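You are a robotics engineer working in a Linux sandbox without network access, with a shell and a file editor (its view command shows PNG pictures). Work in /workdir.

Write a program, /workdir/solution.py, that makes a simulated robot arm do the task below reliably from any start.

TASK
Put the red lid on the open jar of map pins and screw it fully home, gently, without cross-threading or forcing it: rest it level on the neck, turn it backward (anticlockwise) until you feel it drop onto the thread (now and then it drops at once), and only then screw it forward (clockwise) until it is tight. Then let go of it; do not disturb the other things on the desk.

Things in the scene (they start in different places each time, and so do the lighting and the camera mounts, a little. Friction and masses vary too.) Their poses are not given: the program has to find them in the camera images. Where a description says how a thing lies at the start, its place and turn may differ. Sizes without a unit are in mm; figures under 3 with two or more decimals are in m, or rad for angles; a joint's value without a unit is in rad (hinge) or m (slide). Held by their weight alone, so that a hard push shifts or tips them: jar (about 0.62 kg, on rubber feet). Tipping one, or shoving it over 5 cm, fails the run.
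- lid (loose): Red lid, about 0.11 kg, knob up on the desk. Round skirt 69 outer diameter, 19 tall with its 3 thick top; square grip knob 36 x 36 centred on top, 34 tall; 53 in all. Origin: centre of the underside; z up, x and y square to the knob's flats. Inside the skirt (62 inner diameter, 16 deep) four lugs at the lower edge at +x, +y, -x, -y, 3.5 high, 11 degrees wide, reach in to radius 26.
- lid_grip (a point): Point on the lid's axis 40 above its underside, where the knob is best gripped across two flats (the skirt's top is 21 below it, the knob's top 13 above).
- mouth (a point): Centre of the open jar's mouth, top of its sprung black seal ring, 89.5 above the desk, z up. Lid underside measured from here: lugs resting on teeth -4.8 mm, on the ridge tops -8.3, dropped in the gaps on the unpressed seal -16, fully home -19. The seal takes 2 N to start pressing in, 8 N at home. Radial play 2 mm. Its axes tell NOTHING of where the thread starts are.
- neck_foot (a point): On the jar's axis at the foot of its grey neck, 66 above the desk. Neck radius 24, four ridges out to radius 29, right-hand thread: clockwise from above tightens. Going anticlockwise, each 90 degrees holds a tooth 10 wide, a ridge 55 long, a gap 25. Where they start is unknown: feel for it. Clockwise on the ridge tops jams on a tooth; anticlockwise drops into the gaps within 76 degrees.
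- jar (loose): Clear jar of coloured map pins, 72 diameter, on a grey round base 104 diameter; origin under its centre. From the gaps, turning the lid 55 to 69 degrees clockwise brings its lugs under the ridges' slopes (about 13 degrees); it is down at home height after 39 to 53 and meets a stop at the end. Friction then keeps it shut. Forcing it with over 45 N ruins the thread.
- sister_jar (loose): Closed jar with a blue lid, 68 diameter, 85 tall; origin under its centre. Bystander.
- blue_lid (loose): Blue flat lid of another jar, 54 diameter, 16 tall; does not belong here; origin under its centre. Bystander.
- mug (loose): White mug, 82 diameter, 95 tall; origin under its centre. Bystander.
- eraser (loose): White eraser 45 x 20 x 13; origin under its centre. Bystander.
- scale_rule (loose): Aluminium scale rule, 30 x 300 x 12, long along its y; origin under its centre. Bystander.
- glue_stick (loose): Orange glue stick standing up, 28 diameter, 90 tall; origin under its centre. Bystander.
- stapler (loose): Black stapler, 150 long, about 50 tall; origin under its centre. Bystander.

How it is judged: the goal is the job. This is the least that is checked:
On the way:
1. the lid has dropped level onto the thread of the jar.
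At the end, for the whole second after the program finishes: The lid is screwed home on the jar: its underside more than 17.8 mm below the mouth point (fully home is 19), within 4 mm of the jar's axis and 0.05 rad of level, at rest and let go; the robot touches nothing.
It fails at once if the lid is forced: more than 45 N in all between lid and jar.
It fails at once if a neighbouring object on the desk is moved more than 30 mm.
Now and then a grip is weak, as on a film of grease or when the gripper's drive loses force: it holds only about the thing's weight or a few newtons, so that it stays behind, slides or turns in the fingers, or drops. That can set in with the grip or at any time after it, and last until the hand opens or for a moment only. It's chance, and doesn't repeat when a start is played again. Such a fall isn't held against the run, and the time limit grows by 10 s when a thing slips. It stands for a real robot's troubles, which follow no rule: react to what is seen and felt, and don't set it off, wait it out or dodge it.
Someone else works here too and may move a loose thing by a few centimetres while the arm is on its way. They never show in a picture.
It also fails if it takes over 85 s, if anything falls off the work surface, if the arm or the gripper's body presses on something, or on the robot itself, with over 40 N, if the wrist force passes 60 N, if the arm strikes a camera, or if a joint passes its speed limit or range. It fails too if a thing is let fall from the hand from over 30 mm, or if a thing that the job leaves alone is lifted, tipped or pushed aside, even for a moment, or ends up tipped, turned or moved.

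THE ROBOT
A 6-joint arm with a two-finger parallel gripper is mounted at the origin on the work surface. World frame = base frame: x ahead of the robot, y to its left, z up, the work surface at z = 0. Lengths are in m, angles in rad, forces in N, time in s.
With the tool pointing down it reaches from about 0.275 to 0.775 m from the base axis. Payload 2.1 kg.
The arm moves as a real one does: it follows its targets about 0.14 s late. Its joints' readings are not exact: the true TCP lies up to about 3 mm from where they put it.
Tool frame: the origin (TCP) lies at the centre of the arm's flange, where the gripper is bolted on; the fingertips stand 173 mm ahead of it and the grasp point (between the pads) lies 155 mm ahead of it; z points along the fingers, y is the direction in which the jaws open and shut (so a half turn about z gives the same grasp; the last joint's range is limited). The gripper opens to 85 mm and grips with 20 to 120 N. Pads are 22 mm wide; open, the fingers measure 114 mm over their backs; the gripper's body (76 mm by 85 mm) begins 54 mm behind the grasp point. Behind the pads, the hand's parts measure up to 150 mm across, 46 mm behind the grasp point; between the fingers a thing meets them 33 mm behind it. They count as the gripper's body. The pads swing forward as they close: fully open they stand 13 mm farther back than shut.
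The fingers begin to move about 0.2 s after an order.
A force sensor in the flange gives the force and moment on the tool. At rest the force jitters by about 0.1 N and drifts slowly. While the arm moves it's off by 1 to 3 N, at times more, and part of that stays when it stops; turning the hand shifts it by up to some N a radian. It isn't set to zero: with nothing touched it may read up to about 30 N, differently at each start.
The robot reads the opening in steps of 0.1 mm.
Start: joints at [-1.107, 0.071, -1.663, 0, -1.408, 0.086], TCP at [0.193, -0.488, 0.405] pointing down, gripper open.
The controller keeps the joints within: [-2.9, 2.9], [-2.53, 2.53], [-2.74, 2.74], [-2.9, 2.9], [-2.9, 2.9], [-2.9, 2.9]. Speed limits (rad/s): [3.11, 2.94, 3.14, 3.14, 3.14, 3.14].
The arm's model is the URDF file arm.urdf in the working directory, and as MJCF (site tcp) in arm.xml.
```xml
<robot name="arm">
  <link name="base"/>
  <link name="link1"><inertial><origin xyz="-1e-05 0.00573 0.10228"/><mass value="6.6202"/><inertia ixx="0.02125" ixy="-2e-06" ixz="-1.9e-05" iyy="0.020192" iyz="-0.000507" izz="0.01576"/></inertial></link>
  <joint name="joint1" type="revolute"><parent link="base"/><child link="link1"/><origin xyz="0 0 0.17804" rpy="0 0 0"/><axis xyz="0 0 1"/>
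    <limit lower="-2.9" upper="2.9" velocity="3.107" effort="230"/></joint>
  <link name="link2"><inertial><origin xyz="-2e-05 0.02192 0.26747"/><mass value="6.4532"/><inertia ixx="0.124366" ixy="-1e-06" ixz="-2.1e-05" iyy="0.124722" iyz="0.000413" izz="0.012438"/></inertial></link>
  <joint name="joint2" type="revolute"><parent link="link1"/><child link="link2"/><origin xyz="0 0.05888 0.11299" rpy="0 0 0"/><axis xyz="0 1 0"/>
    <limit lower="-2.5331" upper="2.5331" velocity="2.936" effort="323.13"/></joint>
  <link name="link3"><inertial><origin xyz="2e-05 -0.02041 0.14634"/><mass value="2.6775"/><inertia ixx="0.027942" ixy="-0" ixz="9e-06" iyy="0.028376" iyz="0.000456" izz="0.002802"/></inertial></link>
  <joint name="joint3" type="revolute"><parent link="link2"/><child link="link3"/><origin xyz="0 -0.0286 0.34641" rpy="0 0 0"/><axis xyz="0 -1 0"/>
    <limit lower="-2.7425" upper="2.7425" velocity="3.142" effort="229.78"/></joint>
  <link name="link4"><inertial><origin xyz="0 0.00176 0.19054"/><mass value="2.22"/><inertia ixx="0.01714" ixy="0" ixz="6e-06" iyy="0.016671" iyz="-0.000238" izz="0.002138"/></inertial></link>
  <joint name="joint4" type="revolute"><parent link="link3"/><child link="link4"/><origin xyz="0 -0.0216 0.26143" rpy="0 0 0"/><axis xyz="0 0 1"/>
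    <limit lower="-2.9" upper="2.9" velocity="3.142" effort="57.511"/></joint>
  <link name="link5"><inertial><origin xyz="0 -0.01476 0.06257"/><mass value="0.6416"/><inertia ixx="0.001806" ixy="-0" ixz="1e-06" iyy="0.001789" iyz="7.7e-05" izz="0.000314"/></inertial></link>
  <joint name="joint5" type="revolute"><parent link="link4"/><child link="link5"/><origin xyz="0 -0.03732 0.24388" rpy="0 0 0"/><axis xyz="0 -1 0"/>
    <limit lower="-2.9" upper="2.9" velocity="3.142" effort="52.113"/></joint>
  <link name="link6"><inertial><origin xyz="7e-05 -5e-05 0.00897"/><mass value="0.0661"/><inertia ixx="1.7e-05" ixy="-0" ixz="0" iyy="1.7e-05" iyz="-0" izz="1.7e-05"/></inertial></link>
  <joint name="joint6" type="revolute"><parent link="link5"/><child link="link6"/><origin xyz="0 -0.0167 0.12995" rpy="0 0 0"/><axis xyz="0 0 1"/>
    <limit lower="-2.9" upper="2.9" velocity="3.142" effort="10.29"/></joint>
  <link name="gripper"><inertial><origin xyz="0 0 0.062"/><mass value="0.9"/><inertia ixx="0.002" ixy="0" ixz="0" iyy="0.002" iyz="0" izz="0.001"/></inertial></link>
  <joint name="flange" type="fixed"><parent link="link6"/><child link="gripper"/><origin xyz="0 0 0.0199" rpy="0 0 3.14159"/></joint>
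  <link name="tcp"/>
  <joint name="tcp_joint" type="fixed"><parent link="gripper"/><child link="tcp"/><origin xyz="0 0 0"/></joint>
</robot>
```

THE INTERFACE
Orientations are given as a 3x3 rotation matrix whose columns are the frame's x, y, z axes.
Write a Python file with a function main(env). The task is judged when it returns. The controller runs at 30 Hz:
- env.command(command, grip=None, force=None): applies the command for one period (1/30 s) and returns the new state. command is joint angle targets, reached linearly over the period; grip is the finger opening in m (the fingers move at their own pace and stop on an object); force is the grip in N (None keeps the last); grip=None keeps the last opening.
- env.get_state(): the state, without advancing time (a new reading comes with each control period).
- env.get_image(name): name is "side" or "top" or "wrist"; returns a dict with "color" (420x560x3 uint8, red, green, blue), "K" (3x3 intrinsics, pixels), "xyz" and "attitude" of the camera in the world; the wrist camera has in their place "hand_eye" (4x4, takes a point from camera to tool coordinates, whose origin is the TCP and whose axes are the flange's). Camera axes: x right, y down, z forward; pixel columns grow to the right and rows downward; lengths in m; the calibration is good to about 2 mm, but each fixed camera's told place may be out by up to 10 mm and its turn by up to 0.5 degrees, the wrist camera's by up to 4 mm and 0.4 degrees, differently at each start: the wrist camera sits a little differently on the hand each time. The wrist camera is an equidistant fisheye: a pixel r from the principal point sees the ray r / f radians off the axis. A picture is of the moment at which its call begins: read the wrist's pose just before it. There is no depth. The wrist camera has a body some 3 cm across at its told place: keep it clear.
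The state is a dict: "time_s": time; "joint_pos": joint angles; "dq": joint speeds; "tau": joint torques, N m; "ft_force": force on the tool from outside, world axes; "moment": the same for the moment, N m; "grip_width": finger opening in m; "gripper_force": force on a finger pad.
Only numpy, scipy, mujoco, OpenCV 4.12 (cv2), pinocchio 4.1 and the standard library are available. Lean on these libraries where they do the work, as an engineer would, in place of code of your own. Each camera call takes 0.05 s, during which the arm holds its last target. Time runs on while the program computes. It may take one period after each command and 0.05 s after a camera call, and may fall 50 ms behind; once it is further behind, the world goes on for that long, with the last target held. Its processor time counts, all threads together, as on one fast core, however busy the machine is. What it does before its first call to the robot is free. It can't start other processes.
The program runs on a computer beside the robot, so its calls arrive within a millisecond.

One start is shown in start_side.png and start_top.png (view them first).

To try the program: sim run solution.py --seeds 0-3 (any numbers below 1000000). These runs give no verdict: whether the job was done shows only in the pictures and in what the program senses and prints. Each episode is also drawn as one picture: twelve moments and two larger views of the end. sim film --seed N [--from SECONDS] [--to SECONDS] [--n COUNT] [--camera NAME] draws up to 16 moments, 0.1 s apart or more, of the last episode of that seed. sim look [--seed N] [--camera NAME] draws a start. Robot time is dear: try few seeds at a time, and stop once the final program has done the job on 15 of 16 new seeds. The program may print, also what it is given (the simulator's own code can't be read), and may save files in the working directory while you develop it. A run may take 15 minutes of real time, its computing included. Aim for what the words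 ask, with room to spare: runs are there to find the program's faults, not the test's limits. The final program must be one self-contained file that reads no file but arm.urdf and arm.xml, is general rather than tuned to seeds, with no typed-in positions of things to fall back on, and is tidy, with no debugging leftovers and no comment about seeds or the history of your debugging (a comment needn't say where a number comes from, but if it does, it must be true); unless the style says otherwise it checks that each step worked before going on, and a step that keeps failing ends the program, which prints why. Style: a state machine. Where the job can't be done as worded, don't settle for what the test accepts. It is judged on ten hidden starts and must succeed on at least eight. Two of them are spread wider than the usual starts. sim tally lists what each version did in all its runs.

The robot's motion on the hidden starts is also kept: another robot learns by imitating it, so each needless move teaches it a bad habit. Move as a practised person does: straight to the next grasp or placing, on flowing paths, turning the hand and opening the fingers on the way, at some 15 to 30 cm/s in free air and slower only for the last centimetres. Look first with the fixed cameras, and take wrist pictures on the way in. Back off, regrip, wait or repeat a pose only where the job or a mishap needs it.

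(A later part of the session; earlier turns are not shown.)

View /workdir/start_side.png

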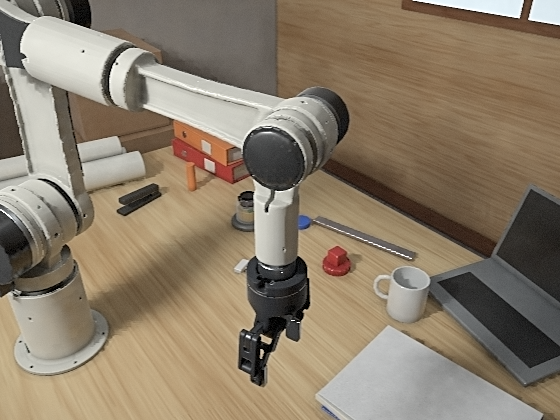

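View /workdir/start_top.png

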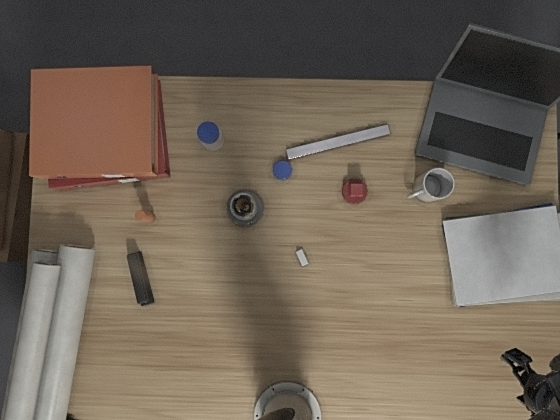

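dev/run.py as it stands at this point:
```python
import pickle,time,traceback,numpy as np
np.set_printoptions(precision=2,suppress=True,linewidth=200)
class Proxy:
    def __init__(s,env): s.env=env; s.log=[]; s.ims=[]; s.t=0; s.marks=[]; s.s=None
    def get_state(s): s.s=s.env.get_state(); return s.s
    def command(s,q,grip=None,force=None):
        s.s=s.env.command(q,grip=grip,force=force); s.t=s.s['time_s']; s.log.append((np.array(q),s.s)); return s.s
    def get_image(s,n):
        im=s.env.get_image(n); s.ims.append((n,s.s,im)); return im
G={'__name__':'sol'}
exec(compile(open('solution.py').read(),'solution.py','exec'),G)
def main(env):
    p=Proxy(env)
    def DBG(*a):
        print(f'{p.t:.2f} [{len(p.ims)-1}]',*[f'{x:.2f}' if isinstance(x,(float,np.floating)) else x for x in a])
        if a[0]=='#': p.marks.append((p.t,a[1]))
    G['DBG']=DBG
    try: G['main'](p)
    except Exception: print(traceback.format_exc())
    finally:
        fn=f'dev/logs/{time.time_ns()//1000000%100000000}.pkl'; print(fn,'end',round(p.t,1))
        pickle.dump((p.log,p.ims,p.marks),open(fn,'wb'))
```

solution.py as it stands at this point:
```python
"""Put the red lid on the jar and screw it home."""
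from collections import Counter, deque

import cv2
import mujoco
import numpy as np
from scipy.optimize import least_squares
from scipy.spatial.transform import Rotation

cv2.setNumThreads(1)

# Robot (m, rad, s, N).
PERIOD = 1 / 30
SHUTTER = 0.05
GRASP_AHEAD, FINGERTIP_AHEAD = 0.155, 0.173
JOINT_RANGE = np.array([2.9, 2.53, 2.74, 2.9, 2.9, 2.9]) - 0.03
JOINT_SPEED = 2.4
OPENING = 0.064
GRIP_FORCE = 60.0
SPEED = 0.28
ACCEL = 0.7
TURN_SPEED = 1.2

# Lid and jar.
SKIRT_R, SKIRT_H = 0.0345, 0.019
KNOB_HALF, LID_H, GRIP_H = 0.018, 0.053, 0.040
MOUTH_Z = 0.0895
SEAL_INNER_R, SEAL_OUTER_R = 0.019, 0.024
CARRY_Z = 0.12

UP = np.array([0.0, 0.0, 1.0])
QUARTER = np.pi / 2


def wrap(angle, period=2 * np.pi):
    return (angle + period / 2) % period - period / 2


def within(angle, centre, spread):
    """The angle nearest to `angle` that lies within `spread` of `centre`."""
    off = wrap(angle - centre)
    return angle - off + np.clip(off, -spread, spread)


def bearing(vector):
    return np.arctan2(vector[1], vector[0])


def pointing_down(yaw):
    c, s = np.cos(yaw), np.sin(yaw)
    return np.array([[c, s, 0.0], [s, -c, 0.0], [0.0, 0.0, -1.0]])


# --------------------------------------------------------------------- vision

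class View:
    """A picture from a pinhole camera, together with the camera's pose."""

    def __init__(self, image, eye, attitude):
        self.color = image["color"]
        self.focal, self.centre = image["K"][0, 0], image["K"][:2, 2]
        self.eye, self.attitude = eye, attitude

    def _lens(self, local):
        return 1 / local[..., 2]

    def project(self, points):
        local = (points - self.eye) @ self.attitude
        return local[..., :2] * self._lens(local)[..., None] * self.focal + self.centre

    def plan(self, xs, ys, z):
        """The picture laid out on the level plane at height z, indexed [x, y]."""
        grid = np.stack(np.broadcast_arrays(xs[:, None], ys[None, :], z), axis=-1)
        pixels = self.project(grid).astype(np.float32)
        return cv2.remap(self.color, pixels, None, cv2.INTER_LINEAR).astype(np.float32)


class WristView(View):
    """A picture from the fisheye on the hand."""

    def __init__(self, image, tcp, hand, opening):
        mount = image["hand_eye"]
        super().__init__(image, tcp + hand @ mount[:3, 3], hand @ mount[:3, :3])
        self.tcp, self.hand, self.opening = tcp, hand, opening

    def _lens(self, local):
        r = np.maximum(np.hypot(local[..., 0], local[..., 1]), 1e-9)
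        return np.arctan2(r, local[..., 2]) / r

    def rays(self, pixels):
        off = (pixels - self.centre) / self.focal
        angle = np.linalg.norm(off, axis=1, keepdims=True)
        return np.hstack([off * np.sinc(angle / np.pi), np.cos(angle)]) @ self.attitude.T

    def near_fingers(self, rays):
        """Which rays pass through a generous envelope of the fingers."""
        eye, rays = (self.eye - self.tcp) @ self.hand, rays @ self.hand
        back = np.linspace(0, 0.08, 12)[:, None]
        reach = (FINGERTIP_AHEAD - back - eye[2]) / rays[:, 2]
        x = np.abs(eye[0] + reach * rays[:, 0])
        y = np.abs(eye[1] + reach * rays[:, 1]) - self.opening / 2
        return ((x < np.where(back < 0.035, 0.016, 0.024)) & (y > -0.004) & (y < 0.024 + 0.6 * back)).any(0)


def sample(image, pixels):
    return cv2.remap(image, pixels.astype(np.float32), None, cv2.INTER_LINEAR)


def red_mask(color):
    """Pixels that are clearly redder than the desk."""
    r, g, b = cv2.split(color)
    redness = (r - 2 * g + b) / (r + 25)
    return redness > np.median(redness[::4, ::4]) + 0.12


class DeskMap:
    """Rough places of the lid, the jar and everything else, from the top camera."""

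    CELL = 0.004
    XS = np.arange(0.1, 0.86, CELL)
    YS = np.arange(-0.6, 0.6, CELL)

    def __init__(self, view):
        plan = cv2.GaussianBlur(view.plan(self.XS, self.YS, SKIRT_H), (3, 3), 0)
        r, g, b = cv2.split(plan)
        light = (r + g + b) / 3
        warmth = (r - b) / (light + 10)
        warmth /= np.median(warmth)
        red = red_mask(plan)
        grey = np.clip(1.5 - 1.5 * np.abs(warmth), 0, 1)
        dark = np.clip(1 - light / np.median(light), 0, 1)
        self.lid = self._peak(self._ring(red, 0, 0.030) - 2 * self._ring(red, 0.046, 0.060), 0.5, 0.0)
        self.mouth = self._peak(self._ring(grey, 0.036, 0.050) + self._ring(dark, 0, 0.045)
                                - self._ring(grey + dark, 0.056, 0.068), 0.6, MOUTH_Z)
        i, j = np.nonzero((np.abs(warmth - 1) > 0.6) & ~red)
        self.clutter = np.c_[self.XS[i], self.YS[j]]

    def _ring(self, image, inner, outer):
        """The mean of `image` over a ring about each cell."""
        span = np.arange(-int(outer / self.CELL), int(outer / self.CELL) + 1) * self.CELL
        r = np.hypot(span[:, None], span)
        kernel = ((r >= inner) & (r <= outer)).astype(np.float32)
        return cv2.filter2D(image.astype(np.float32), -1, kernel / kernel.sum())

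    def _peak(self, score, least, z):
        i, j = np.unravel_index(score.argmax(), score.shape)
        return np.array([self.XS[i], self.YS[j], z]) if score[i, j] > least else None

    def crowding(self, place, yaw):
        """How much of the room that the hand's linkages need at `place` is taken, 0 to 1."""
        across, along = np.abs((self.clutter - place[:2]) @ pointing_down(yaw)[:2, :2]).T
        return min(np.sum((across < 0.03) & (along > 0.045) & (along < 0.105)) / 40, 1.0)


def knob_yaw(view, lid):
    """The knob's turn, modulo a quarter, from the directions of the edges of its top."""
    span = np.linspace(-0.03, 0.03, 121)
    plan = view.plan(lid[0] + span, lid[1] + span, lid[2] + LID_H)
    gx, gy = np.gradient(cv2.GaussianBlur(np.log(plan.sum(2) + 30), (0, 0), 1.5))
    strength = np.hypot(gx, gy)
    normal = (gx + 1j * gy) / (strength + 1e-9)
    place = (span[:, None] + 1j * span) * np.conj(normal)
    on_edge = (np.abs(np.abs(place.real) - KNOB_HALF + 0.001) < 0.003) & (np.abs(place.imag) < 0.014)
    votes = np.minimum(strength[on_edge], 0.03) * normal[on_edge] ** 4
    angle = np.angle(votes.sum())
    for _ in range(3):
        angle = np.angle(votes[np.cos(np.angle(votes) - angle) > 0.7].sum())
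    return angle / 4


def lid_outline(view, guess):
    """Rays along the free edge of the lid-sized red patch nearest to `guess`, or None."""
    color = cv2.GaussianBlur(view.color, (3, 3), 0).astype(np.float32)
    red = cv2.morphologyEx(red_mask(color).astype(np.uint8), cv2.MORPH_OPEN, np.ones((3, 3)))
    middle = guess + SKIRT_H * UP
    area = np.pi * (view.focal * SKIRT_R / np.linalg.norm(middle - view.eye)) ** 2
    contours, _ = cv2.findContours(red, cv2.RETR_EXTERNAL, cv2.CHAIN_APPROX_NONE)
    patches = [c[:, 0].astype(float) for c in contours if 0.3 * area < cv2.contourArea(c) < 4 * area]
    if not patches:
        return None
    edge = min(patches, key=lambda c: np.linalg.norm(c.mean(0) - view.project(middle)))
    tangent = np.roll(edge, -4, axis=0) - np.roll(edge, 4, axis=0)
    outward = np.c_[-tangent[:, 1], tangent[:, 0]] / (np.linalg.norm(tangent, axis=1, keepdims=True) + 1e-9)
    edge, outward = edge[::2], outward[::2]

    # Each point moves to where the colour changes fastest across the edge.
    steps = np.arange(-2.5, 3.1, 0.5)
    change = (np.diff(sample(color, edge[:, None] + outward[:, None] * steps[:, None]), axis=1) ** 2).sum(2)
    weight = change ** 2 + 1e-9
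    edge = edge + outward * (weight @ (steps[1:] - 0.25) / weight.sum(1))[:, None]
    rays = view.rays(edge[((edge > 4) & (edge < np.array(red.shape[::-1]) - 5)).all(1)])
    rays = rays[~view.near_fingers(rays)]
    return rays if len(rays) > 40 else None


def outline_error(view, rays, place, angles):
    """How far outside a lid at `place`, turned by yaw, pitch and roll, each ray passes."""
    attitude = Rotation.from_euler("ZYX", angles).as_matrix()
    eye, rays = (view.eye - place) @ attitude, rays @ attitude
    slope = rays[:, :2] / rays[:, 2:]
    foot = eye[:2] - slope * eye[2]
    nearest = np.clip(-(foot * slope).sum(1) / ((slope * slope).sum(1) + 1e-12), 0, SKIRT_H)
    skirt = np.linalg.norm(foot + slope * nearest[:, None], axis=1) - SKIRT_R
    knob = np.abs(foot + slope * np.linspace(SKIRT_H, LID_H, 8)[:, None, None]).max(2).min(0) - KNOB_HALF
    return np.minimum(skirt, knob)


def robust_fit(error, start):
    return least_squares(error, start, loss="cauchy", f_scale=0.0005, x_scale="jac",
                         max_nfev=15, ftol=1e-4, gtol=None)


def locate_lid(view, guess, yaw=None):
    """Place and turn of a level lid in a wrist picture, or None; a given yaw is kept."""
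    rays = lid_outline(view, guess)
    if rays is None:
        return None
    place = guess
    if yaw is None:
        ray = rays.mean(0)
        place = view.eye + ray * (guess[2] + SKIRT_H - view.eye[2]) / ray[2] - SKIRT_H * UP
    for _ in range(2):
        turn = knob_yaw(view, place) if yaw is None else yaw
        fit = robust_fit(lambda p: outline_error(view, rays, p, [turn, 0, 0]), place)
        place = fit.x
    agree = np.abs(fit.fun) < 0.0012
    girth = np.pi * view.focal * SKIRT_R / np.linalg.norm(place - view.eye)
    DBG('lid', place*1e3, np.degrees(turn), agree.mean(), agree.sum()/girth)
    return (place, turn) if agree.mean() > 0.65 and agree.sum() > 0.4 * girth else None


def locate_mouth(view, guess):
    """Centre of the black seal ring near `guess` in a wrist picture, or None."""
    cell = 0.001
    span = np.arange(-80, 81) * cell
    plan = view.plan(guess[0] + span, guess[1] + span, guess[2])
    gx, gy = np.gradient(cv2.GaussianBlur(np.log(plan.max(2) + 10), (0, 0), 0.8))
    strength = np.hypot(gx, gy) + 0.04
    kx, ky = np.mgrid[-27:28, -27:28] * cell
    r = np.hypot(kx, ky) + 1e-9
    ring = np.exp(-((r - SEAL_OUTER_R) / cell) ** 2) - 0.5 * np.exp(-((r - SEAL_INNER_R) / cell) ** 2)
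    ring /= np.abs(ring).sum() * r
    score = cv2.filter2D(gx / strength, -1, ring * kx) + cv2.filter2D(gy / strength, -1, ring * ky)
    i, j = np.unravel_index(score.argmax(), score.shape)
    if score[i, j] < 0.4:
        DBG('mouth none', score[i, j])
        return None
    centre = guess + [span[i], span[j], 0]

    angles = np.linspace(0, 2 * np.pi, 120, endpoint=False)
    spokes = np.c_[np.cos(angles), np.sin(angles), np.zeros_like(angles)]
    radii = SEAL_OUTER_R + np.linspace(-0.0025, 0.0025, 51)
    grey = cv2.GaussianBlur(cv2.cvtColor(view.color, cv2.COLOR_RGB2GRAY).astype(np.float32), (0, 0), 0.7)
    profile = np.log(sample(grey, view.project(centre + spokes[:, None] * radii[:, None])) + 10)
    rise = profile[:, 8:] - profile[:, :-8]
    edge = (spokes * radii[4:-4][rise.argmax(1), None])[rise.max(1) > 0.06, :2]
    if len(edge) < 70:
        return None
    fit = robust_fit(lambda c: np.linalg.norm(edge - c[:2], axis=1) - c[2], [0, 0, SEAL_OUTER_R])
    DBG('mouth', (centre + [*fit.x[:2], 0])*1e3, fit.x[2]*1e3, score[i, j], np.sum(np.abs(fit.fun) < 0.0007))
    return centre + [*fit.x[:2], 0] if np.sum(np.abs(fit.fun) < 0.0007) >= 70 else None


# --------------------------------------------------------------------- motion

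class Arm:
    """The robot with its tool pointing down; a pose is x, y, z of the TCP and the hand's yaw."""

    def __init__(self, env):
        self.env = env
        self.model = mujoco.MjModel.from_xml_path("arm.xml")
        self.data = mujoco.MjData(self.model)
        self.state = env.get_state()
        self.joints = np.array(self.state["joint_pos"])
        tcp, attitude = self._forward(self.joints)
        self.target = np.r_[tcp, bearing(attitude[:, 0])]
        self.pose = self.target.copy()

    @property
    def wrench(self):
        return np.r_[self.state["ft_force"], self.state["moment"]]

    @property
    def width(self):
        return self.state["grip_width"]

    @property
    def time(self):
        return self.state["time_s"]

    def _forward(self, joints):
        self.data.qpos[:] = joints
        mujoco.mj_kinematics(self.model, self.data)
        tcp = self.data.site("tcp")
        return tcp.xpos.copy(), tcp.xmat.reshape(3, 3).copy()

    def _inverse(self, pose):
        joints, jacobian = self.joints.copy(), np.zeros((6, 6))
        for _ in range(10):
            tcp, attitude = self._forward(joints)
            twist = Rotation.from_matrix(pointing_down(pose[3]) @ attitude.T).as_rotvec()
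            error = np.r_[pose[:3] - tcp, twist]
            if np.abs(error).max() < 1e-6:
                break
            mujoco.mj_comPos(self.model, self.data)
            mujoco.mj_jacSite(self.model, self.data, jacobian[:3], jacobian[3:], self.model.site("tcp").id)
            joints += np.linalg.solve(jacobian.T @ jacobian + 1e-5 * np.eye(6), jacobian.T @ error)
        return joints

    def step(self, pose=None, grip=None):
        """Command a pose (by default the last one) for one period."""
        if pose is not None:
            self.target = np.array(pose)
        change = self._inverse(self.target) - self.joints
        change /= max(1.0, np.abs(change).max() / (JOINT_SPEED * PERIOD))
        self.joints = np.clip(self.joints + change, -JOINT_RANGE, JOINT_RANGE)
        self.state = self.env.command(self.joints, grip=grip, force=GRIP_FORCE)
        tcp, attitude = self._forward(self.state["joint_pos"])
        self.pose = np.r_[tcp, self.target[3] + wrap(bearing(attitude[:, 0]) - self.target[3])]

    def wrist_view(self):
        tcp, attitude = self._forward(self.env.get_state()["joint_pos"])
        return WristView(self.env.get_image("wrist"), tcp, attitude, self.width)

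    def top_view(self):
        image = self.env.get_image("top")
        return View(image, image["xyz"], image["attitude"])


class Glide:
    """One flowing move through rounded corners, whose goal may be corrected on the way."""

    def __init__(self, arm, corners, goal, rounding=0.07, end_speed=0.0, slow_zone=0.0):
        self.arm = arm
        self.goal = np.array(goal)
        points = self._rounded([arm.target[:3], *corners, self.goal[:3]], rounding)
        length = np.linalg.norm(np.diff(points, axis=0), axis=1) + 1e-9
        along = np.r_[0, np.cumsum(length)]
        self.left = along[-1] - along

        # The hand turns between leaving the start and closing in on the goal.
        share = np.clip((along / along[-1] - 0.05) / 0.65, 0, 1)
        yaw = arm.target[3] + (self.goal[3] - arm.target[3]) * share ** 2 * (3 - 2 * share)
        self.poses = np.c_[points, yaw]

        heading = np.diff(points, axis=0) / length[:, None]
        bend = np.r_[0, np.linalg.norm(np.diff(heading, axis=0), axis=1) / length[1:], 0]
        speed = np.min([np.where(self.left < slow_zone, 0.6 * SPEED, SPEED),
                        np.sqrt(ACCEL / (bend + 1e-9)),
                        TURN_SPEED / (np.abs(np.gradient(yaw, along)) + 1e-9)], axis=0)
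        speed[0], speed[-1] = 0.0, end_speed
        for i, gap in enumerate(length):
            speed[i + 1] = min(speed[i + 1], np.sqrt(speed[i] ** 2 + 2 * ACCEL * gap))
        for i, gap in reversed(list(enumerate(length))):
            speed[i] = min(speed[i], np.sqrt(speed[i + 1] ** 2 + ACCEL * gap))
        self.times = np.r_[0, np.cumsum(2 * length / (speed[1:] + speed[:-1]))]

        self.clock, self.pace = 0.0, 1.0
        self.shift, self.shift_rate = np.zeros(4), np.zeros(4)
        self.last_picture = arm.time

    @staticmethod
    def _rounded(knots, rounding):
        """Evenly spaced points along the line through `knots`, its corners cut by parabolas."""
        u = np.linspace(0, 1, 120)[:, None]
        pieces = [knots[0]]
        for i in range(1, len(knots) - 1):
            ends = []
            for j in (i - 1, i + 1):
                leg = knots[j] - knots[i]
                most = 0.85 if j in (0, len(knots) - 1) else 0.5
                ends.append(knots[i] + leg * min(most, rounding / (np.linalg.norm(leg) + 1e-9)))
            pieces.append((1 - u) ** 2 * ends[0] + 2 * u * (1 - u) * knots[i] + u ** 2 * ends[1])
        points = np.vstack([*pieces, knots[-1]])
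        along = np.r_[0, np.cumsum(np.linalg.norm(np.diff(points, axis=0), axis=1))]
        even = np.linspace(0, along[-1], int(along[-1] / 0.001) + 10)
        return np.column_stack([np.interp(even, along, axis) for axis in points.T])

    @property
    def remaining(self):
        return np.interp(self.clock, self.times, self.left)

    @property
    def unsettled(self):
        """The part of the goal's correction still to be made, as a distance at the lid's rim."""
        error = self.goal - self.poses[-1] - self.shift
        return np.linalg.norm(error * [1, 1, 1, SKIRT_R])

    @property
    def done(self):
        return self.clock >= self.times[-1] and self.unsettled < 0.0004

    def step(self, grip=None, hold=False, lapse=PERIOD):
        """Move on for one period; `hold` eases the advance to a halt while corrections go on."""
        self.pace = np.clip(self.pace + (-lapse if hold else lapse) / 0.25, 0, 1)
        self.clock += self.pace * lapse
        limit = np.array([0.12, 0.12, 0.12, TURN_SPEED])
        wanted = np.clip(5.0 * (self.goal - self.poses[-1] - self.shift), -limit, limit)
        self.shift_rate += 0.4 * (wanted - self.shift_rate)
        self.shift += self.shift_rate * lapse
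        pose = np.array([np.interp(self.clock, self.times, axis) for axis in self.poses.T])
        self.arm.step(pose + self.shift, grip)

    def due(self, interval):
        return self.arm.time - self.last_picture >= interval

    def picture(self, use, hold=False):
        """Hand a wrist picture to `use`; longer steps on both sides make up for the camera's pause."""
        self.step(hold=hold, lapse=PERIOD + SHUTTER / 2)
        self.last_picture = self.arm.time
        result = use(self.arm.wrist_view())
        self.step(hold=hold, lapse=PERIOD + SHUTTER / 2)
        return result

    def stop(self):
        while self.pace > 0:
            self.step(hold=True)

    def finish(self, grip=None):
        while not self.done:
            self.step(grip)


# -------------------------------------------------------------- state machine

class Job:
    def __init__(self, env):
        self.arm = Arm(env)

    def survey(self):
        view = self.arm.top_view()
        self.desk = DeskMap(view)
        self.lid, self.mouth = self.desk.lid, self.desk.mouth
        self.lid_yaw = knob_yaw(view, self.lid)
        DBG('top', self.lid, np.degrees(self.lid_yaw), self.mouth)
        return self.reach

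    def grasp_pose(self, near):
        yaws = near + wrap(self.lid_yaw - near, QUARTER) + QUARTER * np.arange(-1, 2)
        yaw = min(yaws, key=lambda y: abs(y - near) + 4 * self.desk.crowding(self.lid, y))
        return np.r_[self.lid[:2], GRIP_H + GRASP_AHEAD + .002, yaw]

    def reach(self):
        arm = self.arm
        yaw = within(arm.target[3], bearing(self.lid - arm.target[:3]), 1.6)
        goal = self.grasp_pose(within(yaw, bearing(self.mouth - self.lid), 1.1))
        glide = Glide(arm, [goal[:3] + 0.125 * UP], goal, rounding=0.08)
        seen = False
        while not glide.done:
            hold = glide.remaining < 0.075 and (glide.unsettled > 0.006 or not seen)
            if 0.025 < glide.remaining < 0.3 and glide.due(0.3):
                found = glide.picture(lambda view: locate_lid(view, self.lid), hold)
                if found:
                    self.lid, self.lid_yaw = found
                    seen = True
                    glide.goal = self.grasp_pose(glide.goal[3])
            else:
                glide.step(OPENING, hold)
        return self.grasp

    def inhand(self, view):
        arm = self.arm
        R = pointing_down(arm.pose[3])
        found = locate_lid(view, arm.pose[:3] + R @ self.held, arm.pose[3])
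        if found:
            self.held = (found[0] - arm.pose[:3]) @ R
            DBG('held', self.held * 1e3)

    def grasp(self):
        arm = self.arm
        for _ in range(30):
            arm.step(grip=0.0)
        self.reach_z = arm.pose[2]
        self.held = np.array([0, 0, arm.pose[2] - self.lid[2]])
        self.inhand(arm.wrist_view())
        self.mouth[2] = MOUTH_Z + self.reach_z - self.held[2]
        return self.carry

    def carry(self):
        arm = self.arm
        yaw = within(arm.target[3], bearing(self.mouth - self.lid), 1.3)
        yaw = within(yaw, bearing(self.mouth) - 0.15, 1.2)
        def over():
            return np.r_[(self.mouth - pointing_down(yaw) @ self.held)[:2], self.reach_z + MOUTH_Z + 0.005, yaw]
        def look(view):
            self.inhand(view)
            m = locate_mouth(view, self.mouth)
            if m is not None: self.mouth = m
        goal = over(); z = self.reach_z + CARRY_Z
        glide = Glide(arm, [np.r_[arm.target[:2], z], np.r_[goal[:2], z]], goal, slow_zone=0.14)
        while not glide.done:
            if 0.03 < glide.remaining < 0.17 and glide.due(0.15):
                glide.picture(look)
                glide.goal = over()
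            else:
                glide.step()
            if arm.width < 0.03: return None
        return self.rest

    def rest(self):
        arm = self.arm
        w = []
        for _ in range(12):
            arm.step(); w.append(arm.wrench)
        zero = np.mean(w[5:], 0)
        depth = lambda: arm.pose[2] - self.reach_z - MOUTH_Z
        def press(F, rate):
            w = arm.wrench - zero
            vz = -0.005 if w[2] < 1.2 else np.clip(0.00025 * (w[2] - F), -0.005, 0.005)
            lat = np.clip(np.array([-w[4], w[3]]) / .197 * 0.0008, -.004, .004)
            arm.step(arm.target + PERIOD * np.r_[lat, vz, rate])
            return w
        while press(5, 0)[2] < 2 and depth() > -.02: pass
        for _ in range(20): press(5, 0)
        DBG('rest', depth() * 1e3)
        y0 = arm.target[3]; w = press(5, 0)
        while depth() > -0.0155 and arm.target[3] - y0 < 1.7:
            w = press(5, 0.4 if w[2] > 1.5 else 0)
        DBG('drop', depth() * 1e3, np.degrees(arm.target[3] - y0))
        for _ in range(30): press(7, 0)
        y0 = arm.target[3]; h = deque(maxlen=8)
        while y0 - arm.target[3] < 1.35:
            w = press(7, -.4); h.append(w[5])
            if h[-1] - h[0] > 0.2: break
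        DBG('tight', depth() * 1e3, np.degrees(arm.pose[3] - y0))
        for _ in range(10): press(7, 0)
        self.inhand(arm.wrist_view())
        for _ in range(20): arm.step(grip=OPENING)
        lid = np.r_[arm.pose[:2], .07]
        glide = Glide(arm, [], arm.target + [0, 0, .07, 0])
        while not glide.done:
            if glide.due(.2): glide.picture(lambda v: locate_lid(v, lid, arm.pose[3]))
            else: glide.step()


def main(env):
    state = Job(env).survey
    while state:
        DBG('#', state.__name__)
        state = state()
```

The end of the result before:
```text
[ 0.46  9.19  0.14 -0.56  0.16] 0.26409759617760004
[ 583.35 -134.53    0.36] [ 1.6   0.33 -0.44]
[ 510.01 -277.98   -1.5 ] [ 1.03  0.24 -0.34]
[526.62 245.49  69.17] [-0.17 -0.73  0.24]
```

```bash
cd /workdir; python3 - <<'E'
s=open('solution.py').read()
s=s[:s.index('\nclass Job')]
s=s.replace('''SKIRT_R, SKIRT_H = 0.0345, 0.019
KNOB_HALF, LID_H, GRIP_H = 0.018, 0.053, 0.040
''','''SKIRT_R, SKIRT_H = 0.035, 0.019         # radius over the knurls
KNURL_FOOT = 0.004
KNOB_HALF = 0.0175                      # as its rounded edges show in outline
LID_H, GRIP_H = 0.053, 0.041
LID_WEIGHT = 1.1
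''')
s=s.replace('+ 1e-12), 0, SKIRT_H)','+ 1e-12), KNURL_FOOT, SKIRT_H)').replace('- KNOB_HALF + 0.001)','- KNOB_HALF)')
s=s.replace('CARRY_Z = 0.12\n','''
# Heights of the lid's underside over the mouth.
CARRY_HEIGHT = 0.030
HOVER_HEIGHT = 0.005
PAST_RIM = -0.0025
PAST_TEETH = -0.007
PAST_RIDGES = -0.0105
ON_SEAL = -0.0145
HOME = -0.019

# Contact.
TOUCH_FORCE = 1.8
REST_FORCE = 5.0
SEAL_FORCE = 9.0
STOP_TORQUE = 0.06
''')
s=s.replace('''        self.pose = self.target.copy()

''','''        self.pose = self.target.copy()
        self.wrenches = deque([self.wrench], maxlen=6)

''').replace('''- self.target[3])]

''','''- self.target[3])]
        self.wrenches.append(self.wrench)

    def open(self):
        """Open the fingers until they are clear of the knob."""
        deadline = self.time + 1.5
        while self.width < OPENING - 0.008:
            if self.time > deadline:
                raise Failure("the fingers do not open")
            self.step(grip=OPENING)

''')
s=s.replace('def wrap(','''class Failure(Exception):
    """The job cannot go on."""


def wrap(''')
s=s.replace('self.last_picture = arm.time','self.last_picture = -np.inf')
s=s.replace('''is taken, 0 to 1."""''','''is taken."""''').replace('return min(np.sum((across < 0.03) & (along > 0.045) & (along < 0.105)) / 40, 1.0)','return np.sum((across < 0.03) & (along > 0.045) & (along < 0.095)) / 40')
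a=s.index('def locate_lid'); b=s.index('def locate_mouth')
s=s[:a]+'''def fits(view, fit, share):
    """Whether `share` of the outline, and a fair length of it, agrees with the fitted lid."""
    agree = np.abs(fit.fun) < 0.0012
    girth = np.pi * view.focal * SKIRT_R / np.linalg.norm(fit.x[:3] - view.eye)
    DBG('fit', fit.x[:3]*1e3, np.degrees(fit.x[3:]), (fit.x[:3]-view.tcp)@view.hand*1e3, agree.mean(), agree.sum()/girth)
    return agree.mean() > share and agree.sum() > 0.3 * girth


def locate_lid(view, guess):
    """The loose lid in a wrist picture, or None."""
    rays = lid_outline(view, guess)
    if rays is None:
        return None
    ray = rays.mean(0)
    place = view.eye + ray * (guess[2] + SKIRT_H - view.eye[2]) / ray[2] - SKIRT_H * UP
    for _ in range(2):
        yaw = knob_yaw(view, place)
        fit = robust_fit(lambda p: outline_error(view, rays, p, [yaw, 0, 0]), place)
        place = fit.x
    return (place, yaw) if fits(view, fit, 0.7) else None


def locate_held_lid(view, held):
    """The gripped lid's origin in the tool frame, sought near `held`, or None."""
    guess = view.tcp + view.hand @ held
    rays = lid_outline(view, guess)
    if rays is None:
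        return None
    fit = robust_fit(lambda p: outline_error(view, rays, p, [bearing(view.hand[:, 0]), 0, 0]), guess)
    return (fit.x - view.tcp) @ view.hand if fits(view, fit, 0.55) else None


'''+s[b:]
s+='''
class Job:
    """Each state is a method that returns the next state, or None when the job is done."""

    def __init__(self, env):
        self.arm = Arm(env)
        self.desk = None
        self.lid = self.lid_yaw = self.mouth = None
        self.desk_z = None          # the desk's height as the wrist camera sees it
        self.held = None            # the lid's origin in the tool frame
        self.held_width = None
        self.slipped = False
        self.trim = np.zeros(3)     # correction of the aim at the mouth, found by feel
        self.zero = None            # the force sensor's reading with the lid hanging free
        self.touching = False
        self.turn_rate = 0.0
        self.drop_yaw = None        # the hand's yaw when the lid dropped onto the thread

    def run(self):
        state, visits = self.survey, Counter()
        while state:
            DBG('#', state.__name__)
            visits[state] += 1
            if visits[state] > MAX_VISITS:
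                raise Failure(f"the step '{state.__name__}' keeps failing")
            state = state()

    # Helpers.

    @property
    def height(self):
        """The held lid's underside over the mouth."""
        return self.arm.pose[2] - self.held[2] - self.mouth[2]

    @property
    def held_place(self):
        return self.arm.pose[:3] + pointing_down(self.arm.pose[3]) @ self.held

    @property
    def on_neck(self):
        return np.linalg.norm((self.held_place - self.mouth)[:2]) < 0.015 and self.height < PAST_RIM

    def grasp_pose(self, yaw, choice=(-1, 0, 1)):
        """The grasp across two flats that is near `yaw` and clear of the lid's neighbours."""
        yaws = yaw + wrap(self.lid_yaw - yaw, QUARTER) + QUARTER * np.array(choice)
        best = min(yaws, key=lambda y: abs(y - yaw) + 4 * self.desk.crowding(self.lid, y)
                   + 100 * (abs(y - bearing(self.lid)) > 2.7))
        underside = 0.0 if self.desk_z is None else max(self.lid[2] - self.desk_z, 0.0)
        return np.r_[self.lid[:2], underside + GRIP_H + GRASP_AHEAD, best]

    def hover_pose(self, yaw):
        height = HOVER_HEIGHT + (0.006 if self.slipped else 0.0)
        return np.r_[self.mouth + self.trim + height * UP - pointing_down(yaw) @ self.held, yaw]

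    def see_lid(self, view):
        found = locate_lid(view, self.lid)
        if found:
            self.lid, self.lid_yaw = found
            DBG('  yaw', np.degrees(self.lid_yaw))
        return found is not None

    def see_mouth(self, view):
        found = locate_mouth(view, self.mouth)
        if found is not None:
            if np.linalg.norm(found - self.mouth) > 0.005:
                self.trim = np.zeros(3)
            self.mouth = found
        return found is not None

    def see_grip(self, view):
        """Note whether the lid has moved in the fingers."""
        held = locate_held_lid(view, self.held)
        if held is not None and (self.slipped or np.linalg.norm(held - self.held) > 0.003):
            self.held, self.slipped = held, True

    def feel_grip(self):
        """Note whether the grip has gone weak, or the knob has turned in the fingers or left them."""
        arm = self.arm
        if arm.state["gripper_force"] < GRIP_FORCE / 3 or abs(arm.width - self.held_width) > 0.0015:
            self.slipped = True

    def press(self, force, turn_rate=0.0):
        """One period of bearing down with `force` and turning, while yielding sideways to the neck."""
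        arm = self.arm
        wrench = arm.wrench - self.zero
        target = arm.target.copy()
        landed = wrench[2] > TOUCH_FORCE and not self.touching
        self.touching = wrench[2] > TOUCH_FORCE
        aim = self.height + target[2] - arm.pose[2]
        if HOME < aim < ON_SEAL - 0.002 and wrench[2] < force:
            target[2] -= 0.010 * PERIOD
        elif not self.touching:
            target[2] -= (0.020 if ON_SEAL < self.height < PAST_RIDGES else 0.012) * PERIOD
        elif landed:
            target[2] = max(target[2], arm.pose[2] - 0.0002)    # take up the arm's lag
        else:
            target[2] += np.clip(0.0003 * (wrench[2] - force), -0.005, 0.010) * PERIOD

        # The moments show a side force far more finely than the force readings do.
        side = np.array([-wrench[4], wrench[3]]) / self.held[2]
        side -= np.clip(side, -0.6, 0.6)
        target[:2] += np.clip(0.0012 * side, -0.005, 0.005) * PERIOD

        self.turn_rate += np.clip(turn_rate - self.turn_rate, -0.25, 0.15)
        target[3] += self.turn_rate * PERIOD
        arm.step(target)
        self.feel_grip()

    # States.

    def survey(self):
        """Find the lid and the jar with the top camera."""
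        view = self.arm.top_view()
        self.desk = DeskMap(view)
        if self.desk.mouth is not None:
            self.mouth = self.desk.mouth + (self.desk_z or 0.0) * UP
        if self.desk.lid is None or self.mouth is None:
            print("The top camera does not show both the lid and the jar.")
            return self.survey
        self.lid = self.desk.lid
        self.lid_yaw = knob_yaw(view, self.lid)
        DBG('top', self.lid*1e3, np.degrees(self.lid_yaw), self.mouth*1e3)
        return self.reach

    def reach(self):
        """Bring the open fingers around the knob, steering by the wrist camera."""
        arm = self.arm
        way = self.lid - arm.target[:3]
        distance = np.linalg.norm(way[:2])
        yaw = arm.target[3]
        if distance > 0.1:      # the camera should lead, both to the lid and on to the jar
            yaw = within(within(yaw, bearing(way), 1.6), bearing(self.mouth - self.lid), 1.1)
        goal = self.grasp_pose(yaw)
        level = goal[2] + (0.125 if distance > 0.04 else 0.06)
        corners = [np.r_[goal[:2], level]]
        if distance < 0.008 and abs(goal[3] - yaw) < 0.2:
            corners = []
        elif arm.target[2] < level - 0.01:
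            corners.insert(0, np.r_[arm.target[:2], level])
        glide = Glide(arm, corners, goal, rounding=0.08, slow_zone=0.1)

        seen, misses, unloaded = False, 0, arm.wrench[2]
        while not glide.done:
            hold = glide.remaining < 0.08 and (glide.unsettled > 0.008 or not seen)
            if (glide.remaining > 0.035 or not seen) and glide.remaining < 0.3 and glide.due(0.27):
                seen = glide.picture(self.see_lid, hold) or seen
                glide.goal = self.grasp_pose(glide.goal[3], (-1, 0, 1) if glide.remaining > 0.05 else (0,))
                misses += hold
            else:
                glide.step(0.0 if seen and glide.remaining < 0.003 and not hold else OPENING, hold)
            if misses > 8 or (glide.remaining < 0.1 and arm.wrench[2] - unloaded > 15 and arm.width > 0.05):
                print("The way to the lid was blocked, or the lid was not where it was expected.")
                arm.step(arm.pose, OPENING)
                return self.search
        return self.grasp

    def grasp(self):
        """Close on the knob and measure how the lid sits in the hand."""
        arm = self.arm
        self.zero = np.mean(arm.wrenches, axis=0) - LID_WEIGHT * np.r_[UP, 0, 0, 0]
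        widths = deque(maxlen=3)
        for _ in range(40):
            arm.step(grip=0.0)
            widths.append(arm.width)
            if len(widths) == 3 and arm.width < OPENING - 0.004 and np.ptp(widths) < 0.0003:
                break
        self.held_width, self.slipped = 2 * KNOB_HALF, False
        self.feel_grip()
        DBG('grip', arm.width*1e3, arm.state['gripper_force'])
        if self.slipped:
            print("The grip on the knob is not firm.")
            return self.regrip
        self.held_width = arm.width
        expected = (self.lid - arm.pose[:3]) @ pointing_down(arm.pose[3])
        held = locate_held_lid(arm.wrist_view(), expected)
        self.held = expected * [1, 0, 1] if held is None else held
        if self.desk_z is None or abs(self.held_place[2] - self.desk_z) < 0.003:
            self.desk_z = self.held_place[2]
            self.mouth[2] = self.desk_z + MOUTH_Z
        return self.rest if self.on_neck else self.carry

    def carry(self):
        """Take the lid over the mouth, coming from a side that lets the wrist camera see the seal."""
        arm = self.arm
        self.drop_yaw = None
        start = arm.target.copy()
        way = (self.mouth - self.held_place)[:2]
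        near = np.linalg.norm(way) < 0.08
        heading = start[3] if near else bearing(way)
        # The last joint must keep room for the turns in both directions.
        yaw = np.clip(within(start[3], heading, 1.2), bearing(self.mouth) - 1.3, bearing(self.mouth) + 1.0)
        goal = self.hover_pose(yaw)
        level = self.mouth[2] + CARRY_HEIGHT + self.held[2]
        corners = [np.r_[start[:2], level], np.r_[goal[:2], level]]
        if near or abs(wrap(heading - yaw)) > 1.5:
            side = within(heading, yaw, 1.0)
            corners.insert(1, corners[1] - 0.11 * pointing_down(side)[:, 0])
        glide = Glide(arm, corners, goal, end_speed=0.012, slow_zone=0.14)

        def see_both(view):
            self.see_grip(view)
            return self.see_mouth(view)

        seen = False
        while not glide.done:
            hold = glide.remaining < 0.025 and glide.unsettled > 0.005
            if 0.04 < glide.remaining < 0.15 and glide.due(0.15):
                seen = glide.picture(see_both) or seen
                glide.goal = self.hover_pose(yaw)
            else:
                glide.step(hold=hold)
            self.feel_grip()
            if arm.width < self.held_width - 0.006:
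                print("The lid has left the fingers.")
                self.lid = np.r_[self.held_place[:2], self.desk_z]
                glide.stop(OPENING)
                return self.regrip
            if glide.remaining < 0.04 and not seen:
                print("The jar was not seen on the way in.")
                glide.stop()
                return self.find_jar
        self.zero = None
        return self.rest

    def rest(self):
        """Lower the lid until the neck bears it."""
        arm = self.arm
        if self.zero is None:
            for _ in range(arm.wrenches.maxlen + 3):
                arm.step(arm.target - [0, 0, 0.012 * PERIOD, 0])
            self.zero = np.median(arm.wrenches, axis=0)
        self.touching, self.turn_rate, borne = False, 0.0, 0
        while borne < 3:
            self.press(REST_FORCE)
            borne = borne + 1 if self.touching else 0
            if self.height < HOME - 0.012:
                print("The lid met no neck.")
                return self.carry
        DBG('height', self.height*1e3)
        self.see_grip(arm.wrist_view())
        if self.height > PAST_RIM + (0.004 if self.slipped else 0.0):
            print("The lid came down on the rim.")
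            return self.feel_rim
        if self.slipped:
            return self.recover
        return self.tighten if self.height < ON_SEAL else self.turn_back

    def turn_back(self):
        """Turn anticlockwise under light pressure until the lugs fall into the gaps."""
        arm = self.arm
        start, deadline = arm.target[3], arm.time + 10
        while not (self.height < ON_SEAL and self.touching) and not self.slipped:
            falling = not self.touching and self.height < PAST_TEETH
            self.press(REST_FORCE, 0.0 if falling else 0.55)
            if arm.target[3] - start > np.radians(100) or arm.time > deadline or self.height < HOME - 0.012:
                print("The lid did not drop onto the thread.")
                return self.carry
        DBG('drop', self.height*1e3, np.degrees(arm.target[3] - start))
        self.see_grip(arm.wrist_view())
        return self.recover if self.slipped else self.tighten

    def tighten(self):
        """Turn clockwise, holding the seal in, until the torque steps up at the end of the thread."""
        arm = self.arm
        if self.drop_yaw is None:
            self.drop_yaw = arm.pose[3]
        history, deadline = deque(maxlen=24), arm.time + 8
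        while not self.slipped:
            turned = np.degrees(self.drop_yaw - arm.pose[3])
            history.append((turned, arm.wrench[5]))
            if turned > 74 or (turned > 48 and torque_step(history) > STOP_TORQUE):
                break
            if arm.time > deadline:
                raise Failure("the hand cannot turn the lid any further")
            self.press(SEAL_FORCE, -np.interp(turned, [32, 46], [0.9, 0.3]))
        DBG('tight', self.height*1e3, turned, torque_step(history))
        self.turn_rate = 0.0
        arm.step(np.r_[arm.target[:3], arm.pose[3]])
        self.see_grip(arm.wrist_view())
        return self.recover if self.slipped else self.ease_off

    def ease_off(self):
        """Take the pressure off: the seal lifts a lid that the thread does not hold."""
        arm = self.arm
        pressed = self.height
        while (arm.wrench - self.zero)[2] > 3.0:
            arm.step(arm.target + [0, 0, 0.004 * PERIOD, 0])
            if self.height - pressed > 0.002:
                print("The thread does not hold the lid yet.")
                self.drop_yaw = arm.pose[3] + np.radians(45)
                return self.tighten
        DBG('eased', pressed*1e3, self.height*1e3)
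        return self.leave

    def leave(self):
        """Let go, rise clear and see that the lid has stayed down."""
        arm = self.arm
        self.lid = self.held_place
        arm.step(arm.pose, OPENING)
        arm.open()
        Glide(arm, [], arm.target + [0, 0, 0.06, 0]).finish()
        if not self.see_lid(arm.wrist_view()):
            print("The lid felt tight, but the last picture does not show it clearly.")
        elif self.lid[2] - self.mouth[2] > HOME + 0.006:
            print("The lid stands too high on the jar.")
            self.drop_yaw = None
            return self.reach
        DBG('final', (self.lid - self.mouth)*1e3)
        return None

    # States that deal with mishaps.

    def recover(self):
        """Leave a lid that has slipped in the fingers on the neck, to grip it afresh."""
        print("The lid has slipped in the fingers.")
        self.lid = self.held_place
        self.arm.step(self.arm.pose, OPENING)
        return self.regrip

    def regrip(self):
        """Open the hand and look for the lid right below it."""
        self.arm.step(grip=OPENING)
        self.arm.open()
        return self.reach if self.see_lid(self.arm.wrist_view()) else self.search

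    def search(self):
        """Look for the lid from higher up; failing that, clear the top camera's view."""
        arm = self.arm
        self.rise()
        if self.see_lid(arm.wrist_view()):
            return self.reach
        Glide(arm, [], self.parking).finish()
        return self.survey

    def find_jar(self):
        """Look for the jar from higher up; failing that, with the top camera."""
        arm = self.arm
        self.rise()
        if not self.see_mouth(arm.wrist_view()):
            side = bearing(self.mouth) - np.copysign(0.6, self.mouth[1])
            Glide(arm, [], np.r_[0.45 * np.cos(side), 0.45 * np.sin(side), LOOKOUT_Z, side]).finish()
            self.desk = DeskMap(arm.top_view())
            if self.desk.mouth is None:
                raise Failure("the jar cannot be found")
            self.mouth = self.desk.mouth + self.desk_z * UP
        return self.carry

    def feel_rim(self):
        """Feel which side of the lid is borne, trim the aim that way and come in again."""
        wrenches = []
        for _ in range(15):
            self.press(REST_FORCE)
            wrenches.append(self.arm.wrench - self.zero)
        force, moment = np.split(np.mean(wrenches, axis=0), 2)
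        lever = np.cross(UP, moment + np.cross(self.held[2] * UP, force))
        self.trim += 0.0015 * lever / np.linalg.norm(lever)
        DBG('trim', self.trim*1e3, lever/force[2]*1e3)
        return self.carry


def main(env):
    try:
        Job(env).run()
        print("The lid is screwed home.")
    except Failure as failure:
        print(f"Stopped: {failure}.")
'''
s=s.replace('''    # States.
''','''    def rise(self):
        """Go up and a little back, so that the wrist camera overlooks the place below the hand."""
        arm = self.arm
        above = np.r_[arm.target[:2], LOOKOUT_Z - 0.03]
        goal = above + pointing_down(arm.target[3]) @ [-0.05, 0, -0.03]
        Glide(arm, [above], np.r_[goal, arm.target[3]]).finish()

    # States.
''')
s=s.replace('        self.desk = None\n','        self.parking = self.arm.target.copy()\n        self.desk = None\n')
s=s.replace('TURN_SPEED = 1.2\n','TURN_SPEED = 1.2\nLOOKOUT_Z = 0.40\nMAX_VISITS = 6\n')
s=s.replace('''    def stop(self):
        while self.pace > 0:
            self.step(hold=True)

    def finish(self, grip=None):
        while not self.done:
            self.step(grip)
''','''    def stop(self, grip=None):
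        while self.pace > 0:
            self.step(grip, hold=True)

    def finish(self):
        while not self.done:
            self.step()


def torque_step(history):
    """How far the newest of the (angle, torque) readings lie above the drift of the earlier ones."""
    if len(history) < 12:
        return 0.0
    angle, torque = np.array(history).T
    drift = np.polyfit(angle[2:-5], torque[2:-5], 1)
    return np.mean(torque[-2:] - np.polyval(drift, angle[-2:]))
''')
open('solution.py','w').write(s)
E
sim run dev/run.py --seeds 0-3
```

```text
seed 0: ran (16.07 s)
  peaks (forces smoothed over 0.04 s; joint_speed as a share of its limit): {'wrist_N': 8.73, 'joint_speed': 0.28}
  printed:
    0.00 [-1] # survey
    0.00 [0] top [612. 156.   0.] -15.76 [ 684.  -200.    89.5]
    0.00 [0] # reach
    2.35 [1] fit [610.25 158.03   1.58] [] [  57.66 -211.98  344.05] 0.97 1.03
    2.35 [1]   yaw -14.94
    2.67 [2] fit [610.04 159.14  -0.78] [] [  38.49 -126.63  337.02] 0.93 0.95
    2.67 [2]   yaw -13.48
    2.98 [3] fit [609.32 159.98  -3.2 ] [] [ 14.45 -45.18 325.09] 0.91 0.89
    2.98 [3]   yaw -15.19
    3.30 [4] fit [609.44 159.01  -2.88] [] [  3.05  -4.48 281.16] 0.90 0.88
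    3.30 [4]   yaw -15.20
    3.92 [4] # grasp
    4.28 [4] grip 35.09 60.98
    4.28 [5] fit [609.71 158.31  -3.79] [] [ -0.07   0.95 200.64] 0.97 0.52
    4.28 [5] # carry
    5.90 [6] fit [652.13 -52.05 115.02] [] [ -0.97   0.65 201.98] 0.82 0.43
    5.90 [6] mouth [ 676.68 -201.77   85.71] 23.81 0.70 102
    6.12 [7] fit [659.81 -90.21 114.91] [] [ -0.76   0.82 201.73] 0.75 0.41
    6.12 [7] mouth [ 676.93 -202.26   85.71] 23.86 0.69 107
    6.30 [8] fit [ 662.46 -120.97  114.89] [] [ -0.62   0.94 201.59] 0.87 0.47
    6.30 [8] mouth [ 677.04 -202.32   85.71] 23.92 0.66 113
    6.48 [9] fit [ 666.55 -152.18  114.69] [] [ -0.57   0.99 201.48] 0.89 0.49
    6.48 [9] mouth [ 677.14 -202.32   85.71] 23.93 0.61 103
    6.97 [9] # rest
    8.00 [9] height -4.78
    8.00 [10] fit [ 677.   -202.25   80.33] [] [ -0.36   0.96 201.24] 1.00 0.54
    8.00 [10] # turn_back
    10.92 [10] drop -16.30 63.98
    10.92 [11] fit [ 678.62 -203.22   69.36] [] [ -0.1    1.18 200.69] 0.98 0.53
    10.92 [11] # tighten
    12.83 [11] tight -18.97 60.34 0.12
    12.87 [12] fit [ 677.59 -203.27   66.06] [] [ -0.42   0.91 201.28] 1.00 0.54
    12.87 [12] # ease_off
    13.62 [12] eased -19.02 -18.66
    13.62 [12] # leave
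    14.72 [13] fit [ 677.07 -202.35   66.04] [] [ -1.03   0.09 259.09] 0.99 0.97
    14.72 [13]   yaw -10.18
    14.72 [13] final [ -0.07  -0.03 -19.67]
    The lid is screwed home.
    dev/logs/15518326.pkl end 14.7
seed 1: ran (16.37 s)
  peaks (forces smoothed over 0.04 s; joint_speed as a share of its limit): {'wrist_N': 8.7, 'joint_speed': 0.28}
  printed:
    0.00 [-1] # survey
    0.00 [0] top [612. 128.   0.] 36.24 [ 564.  -248.    89.5]
    0.00 [0] # reach
    2.25 [1] fit [624.74 113.66   8.39] [] [ -57.12 -212.19  338.49] 0.86 0.43
    2.25 [1]   yaw -41.86
    2.57 [2] fit [628.2  119.95  -1.2 ] [] [ -24.62 -137.66  339.07] 0.94 0.65
    2.57 [2]   yaw 43.11
    2.88 [3] fit [627.85 120.87  -2.76] [] [ -9.49 -54.93 326.23] 0.91 0.83
    2.88 [3]   yaw 42.77
    3.20 [4] fit [627.64 120.91  -4.17] [] [ -0.94  -7.24 285.22] 0.96 0.95
    3.20 [4]   yaw 41.99
    3.85 [4] # grasp
    4.22 [4] grip 35.09 61.74
    4.22 [5] fit [631.07 122.09  -4.44] [] [  1.1   -2.87 201.27] 0.94 0.53
    4.22 [5] # carry
    5.87 [6] fit [590.29 -98.26 114.29] [] [  0.5   -3.06 202.49] 0.91 0.51
    5.87 [6] mouth [ 572.88 -262.66   85.05] 24.00 0.68 108
    6.05 [7] fit [ 584.18 -131.29  114.18] [] [  0.37  -3.15 202.62] 0.84 0.48
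    6.05 [7] mouth [ 572.94 -263.25   85.05] 24.01 0.67 101
    6.23 [8] fit [ 583.26 -168.25  115.03] [] [  0.73  -2.77 202.09] 0.95 0.54
    6.23 [8] mouth [ 573.26 -263.09   85.05] 23.92 0.68 98
    6.42 [9] fit [ 581.35 -205.21  113.95] [] [  0.79  -2.77 202.07] 0.90 0.51
    6.42 [9] mouth [ 573.48 -263.01   85.05] 23.85 0.69 112
    6.93 [9] # rest
    7.97 [9] height -4.76
    7.97 [10] fit [ 573.4  -262.98   79.59] [] [  0.81  -2.74 201.97] 0.96 0.54
    7.97 [10] # turn_back
    11.22 [10] drop -16.29 69.14
    11.22 [11] fit [ 570.69 -262.2    68.76] [] [  0.98  -2.62 201.27] 0.98 0.55
    11.22 [11] # tighten
    13.33 [11] tight -19.34 63.78 0.12
    13.37 [12] fit [ 573.64 -262.93   65.37] [] [  1.01  -2.75 201.61] 0.96 0.55
    13.37 [12] # ease_off
    13.92 [12] eased -19.35 -18.67
    13.92 [12] # leave
    15.02 [13] fit [ 573.21 -261.93   65.96] [] [  0.03  -3.11 259.13] 0.99 1.01
    15.02 [13]   yaw -43.18
    15.02 [13] final [ -0.27   1.09 -19.09]
    The lid is screwed home.
    dev/logs/15518869.pkl end 15.0
seed 2: ran (13.93 s)
  peaks (forces smoothed over 0.04 s; joint_speed as a share of its limit): {'wrist_N': 13.09, 'joint_speed': 0.3}; upsets: ['lid was moved 19 mm at 2.5 s']
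  printed:
    0.00 [-1] # survey
    0.00 [0] top [512. 124.   0.] 43.90 [504.  -92.   89.5]
    0.00 [0] # reach
    2.37 [2] fit [505.55 127.08  -0.25] [] [ -49.93 -127.72  338.55] 0.96 0.43
    2.37 [2]   yaw -7.25
    2.68 [3] fit [521.05 119.63  -5.35] [] [  0.53 -53.83 329.33] 0.90 0.89
    2.68 [3]   yaw 40.34
    3.00 [4] fit [520.82 118.11  -5.35] [] [ 12.78  -6.72 288.12] 0.92 0.89
    3.00 [4]   yaw 39.90
    3.75 [4] # grasp
    4.12 [4] grip 35.22 59.93
    4.12 [5] fit [520.83 118.13  -5.49] [] [ -0.28   0.63 202.4 ] 0.98 0.53
    4.12 [5] # carry
    5.17 [6] fit [516.56  58.38 113.62] [] [ -0.68   0.75 202.8 ] 0.92 0.49
    5.17 [6] mouth [488.08 -93.92  84.01] 24.03 0.70 98
    5.35 [7] fit [513.07  24.66 114.28] [] [ -0.7    0.77 202.93] 0.85 0.46
    5.35 [7] mouth [488.45 -93.62  84.01] 23.91 0.67 98
    5.53 [8] fit [502.9   -6.9  113.72] [] [ -0.68   0.72 203.04] 0.93 0.50
    5.53 [8] mouth [488.66 -93.73  84.01] 23.85 0.65 111
    5.72 [9] fit [494.45 -38.27 114.25] [] [ -0.55   0.73 202.88] 0.96 0.52
    5.72 [9] mouth [489.25 -93.57  84.01] 23.76 0.65 110
    6.20 [9] # rest
    7.53 [9] height -8.28
    7.53 [10] fit [489.12 -93.35  75.19] [] [ -0.6    0.61 202.94] 0.99 0.53
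    7.53 [10] # turn_back
    9.08 [10] drop -16.22 25.50
    9.08 [11] fit [489.   -94.06  68.52] [] [ -0.27   0.83 201.67] 0.98 0.52
    9.08 [11] # tighten
    10.83 [11] tight -18.89 57.48 0.11
    10.87 [12] fit [489.97 -93.02  64.94] [] [ -0.52   0.6  202.57] 0.99 0.54
    10.87 [12] # ease_off
    11.48 [12] eased -18.89 -18.67
    11.48 [12] # leave
    12.58 [13] fit [488.56 -91.87  64.19] [] [ -1.71   1.39 260.95] 0.97 0.93
    12.58 [13]   yaw 8.95
    12.58 [13] final [ -0.69   1.7  -19.82]
    The lid is screwed home.
    dev/logs/15524431.pkl end 12.6
seed 3: ran (15.13 s)
  peaks (forces smoothed over 0.04 s; joint_speed as a share of its limit): {'wrist_N': 9.81, 'joint_speed': 0.28}; upsets: ['lid was moved 25 mm at 1.0 s']
  printed:
    0.00 [-1] # survey
    0.00 [0] top [ 516. -308.    0.] -24.88 [604.  256.   89.5]
    0.00 [0] # reach
    0.95 [1] fit [ 524.8  -301.5     1.77] [] [  38.78 -220.01  367.49] 0.94 0.97
    0.95 [1]   yaw -28.06
    1.27 [2] fit [ 512.55 -278.54   -0.77] [] [  35.7  -132.17  350.77] 0.91 0.93
    1.27 [2]   yaw -27.81
    1.58 [3] fit [ 511.84 -277.76   -2.  ] [] [  8.76 -47.05 326.5 ] 0.85 0.83
    1.58 [3]   yaw -28.45
    1.90 [4] fit [ 511.2  -278.16   -2.18] [] [  1.21  -4.73 281.32] 0.92 0.90
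    1.90 [4]   yaw -28.88
    2.52 [4] # grasp
    2.88 [4] grip 35.09 60.41
    2.88 [5] fit [ 511.3  -278.18   -2.95] [] [ -0.51   0.07 199.77] 0.97 0.52
    2.88 [5] # carry
    5.13 [6] fit [576.92 108.28 115.6 ] [] [ -1.4   -0.29 201.51] 0.76 0.40
    5.13 [6] mouth [605.35 267.78  86.55] 24.53 0.73 100
    5.35 [7] fit [583.89 147.12 115.84] [] [ -1.34  -0.28 201.17] 0.78 0.41
    5.35 [7] mouth [605.05 267.02  86.55] 24.29 0.73 101
    5.53 [8] fit [590.02 183.26 115.39] [] [ -1.37  -0.25 201.26] 0.86 0.45
    5.53 [8] mouth [604.65 266.53  86.55] 24.19 0.72 103
    5.72 [9] fit [595.94 217.73 115.31] [] [ -0.97  -0.25 200.38] 0.74 0.44
    5.72 [9] mouth [604.17 265.74  86.55] 24.35 0.45 72
    6.17 [9] # rest
    7.23 [9] height -5.29
    7.23 [10] fit [603.82 265.95  80.17] [] [ -1.05  -0.1  200.86] 0.98 0.53
    7.23 [10] # turn_back
    10.08 [10] drop -16.48 60.45
    10.08 [11] fit [604.45 265.5   69.98] [] [ -0.55   0.01 199.86] 1.00 0.54
    10.08 [11] # tighten
    11.93 [11] tight -18.84 59.17 0.10
    11.97 [12] fit [604.11 265.75  66.76] [] [ -0.91  -0.01 200.71] 0.99 0.53
    11.97 [12] # ease_off
    12.68 [12] eased -18.85 -18.58
    12.68 [12] # leave
    13.78 [13] fit [602.93 266.33  66.6 ] [] [ -1.7   -0.44 258.58] 0.97 0.95
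    13.78 [13]   yaw 11.78
    13.78 [13] final [ -1.24   0.58 -19.95]
    The lid is screwed home.
    dev/logs/15516569.pkl end 13.8
seed 0 drawn, picture: /workdir/pics/film_9_0.png
seed 1 drawn, picture: /workdir/pics/film_9_1.png
seed 2 drawn, picture: /workdir/pics/film_9_2.png
seed 3 drawn, picture: /workdir/pics/film_9_3.png
4 run
```

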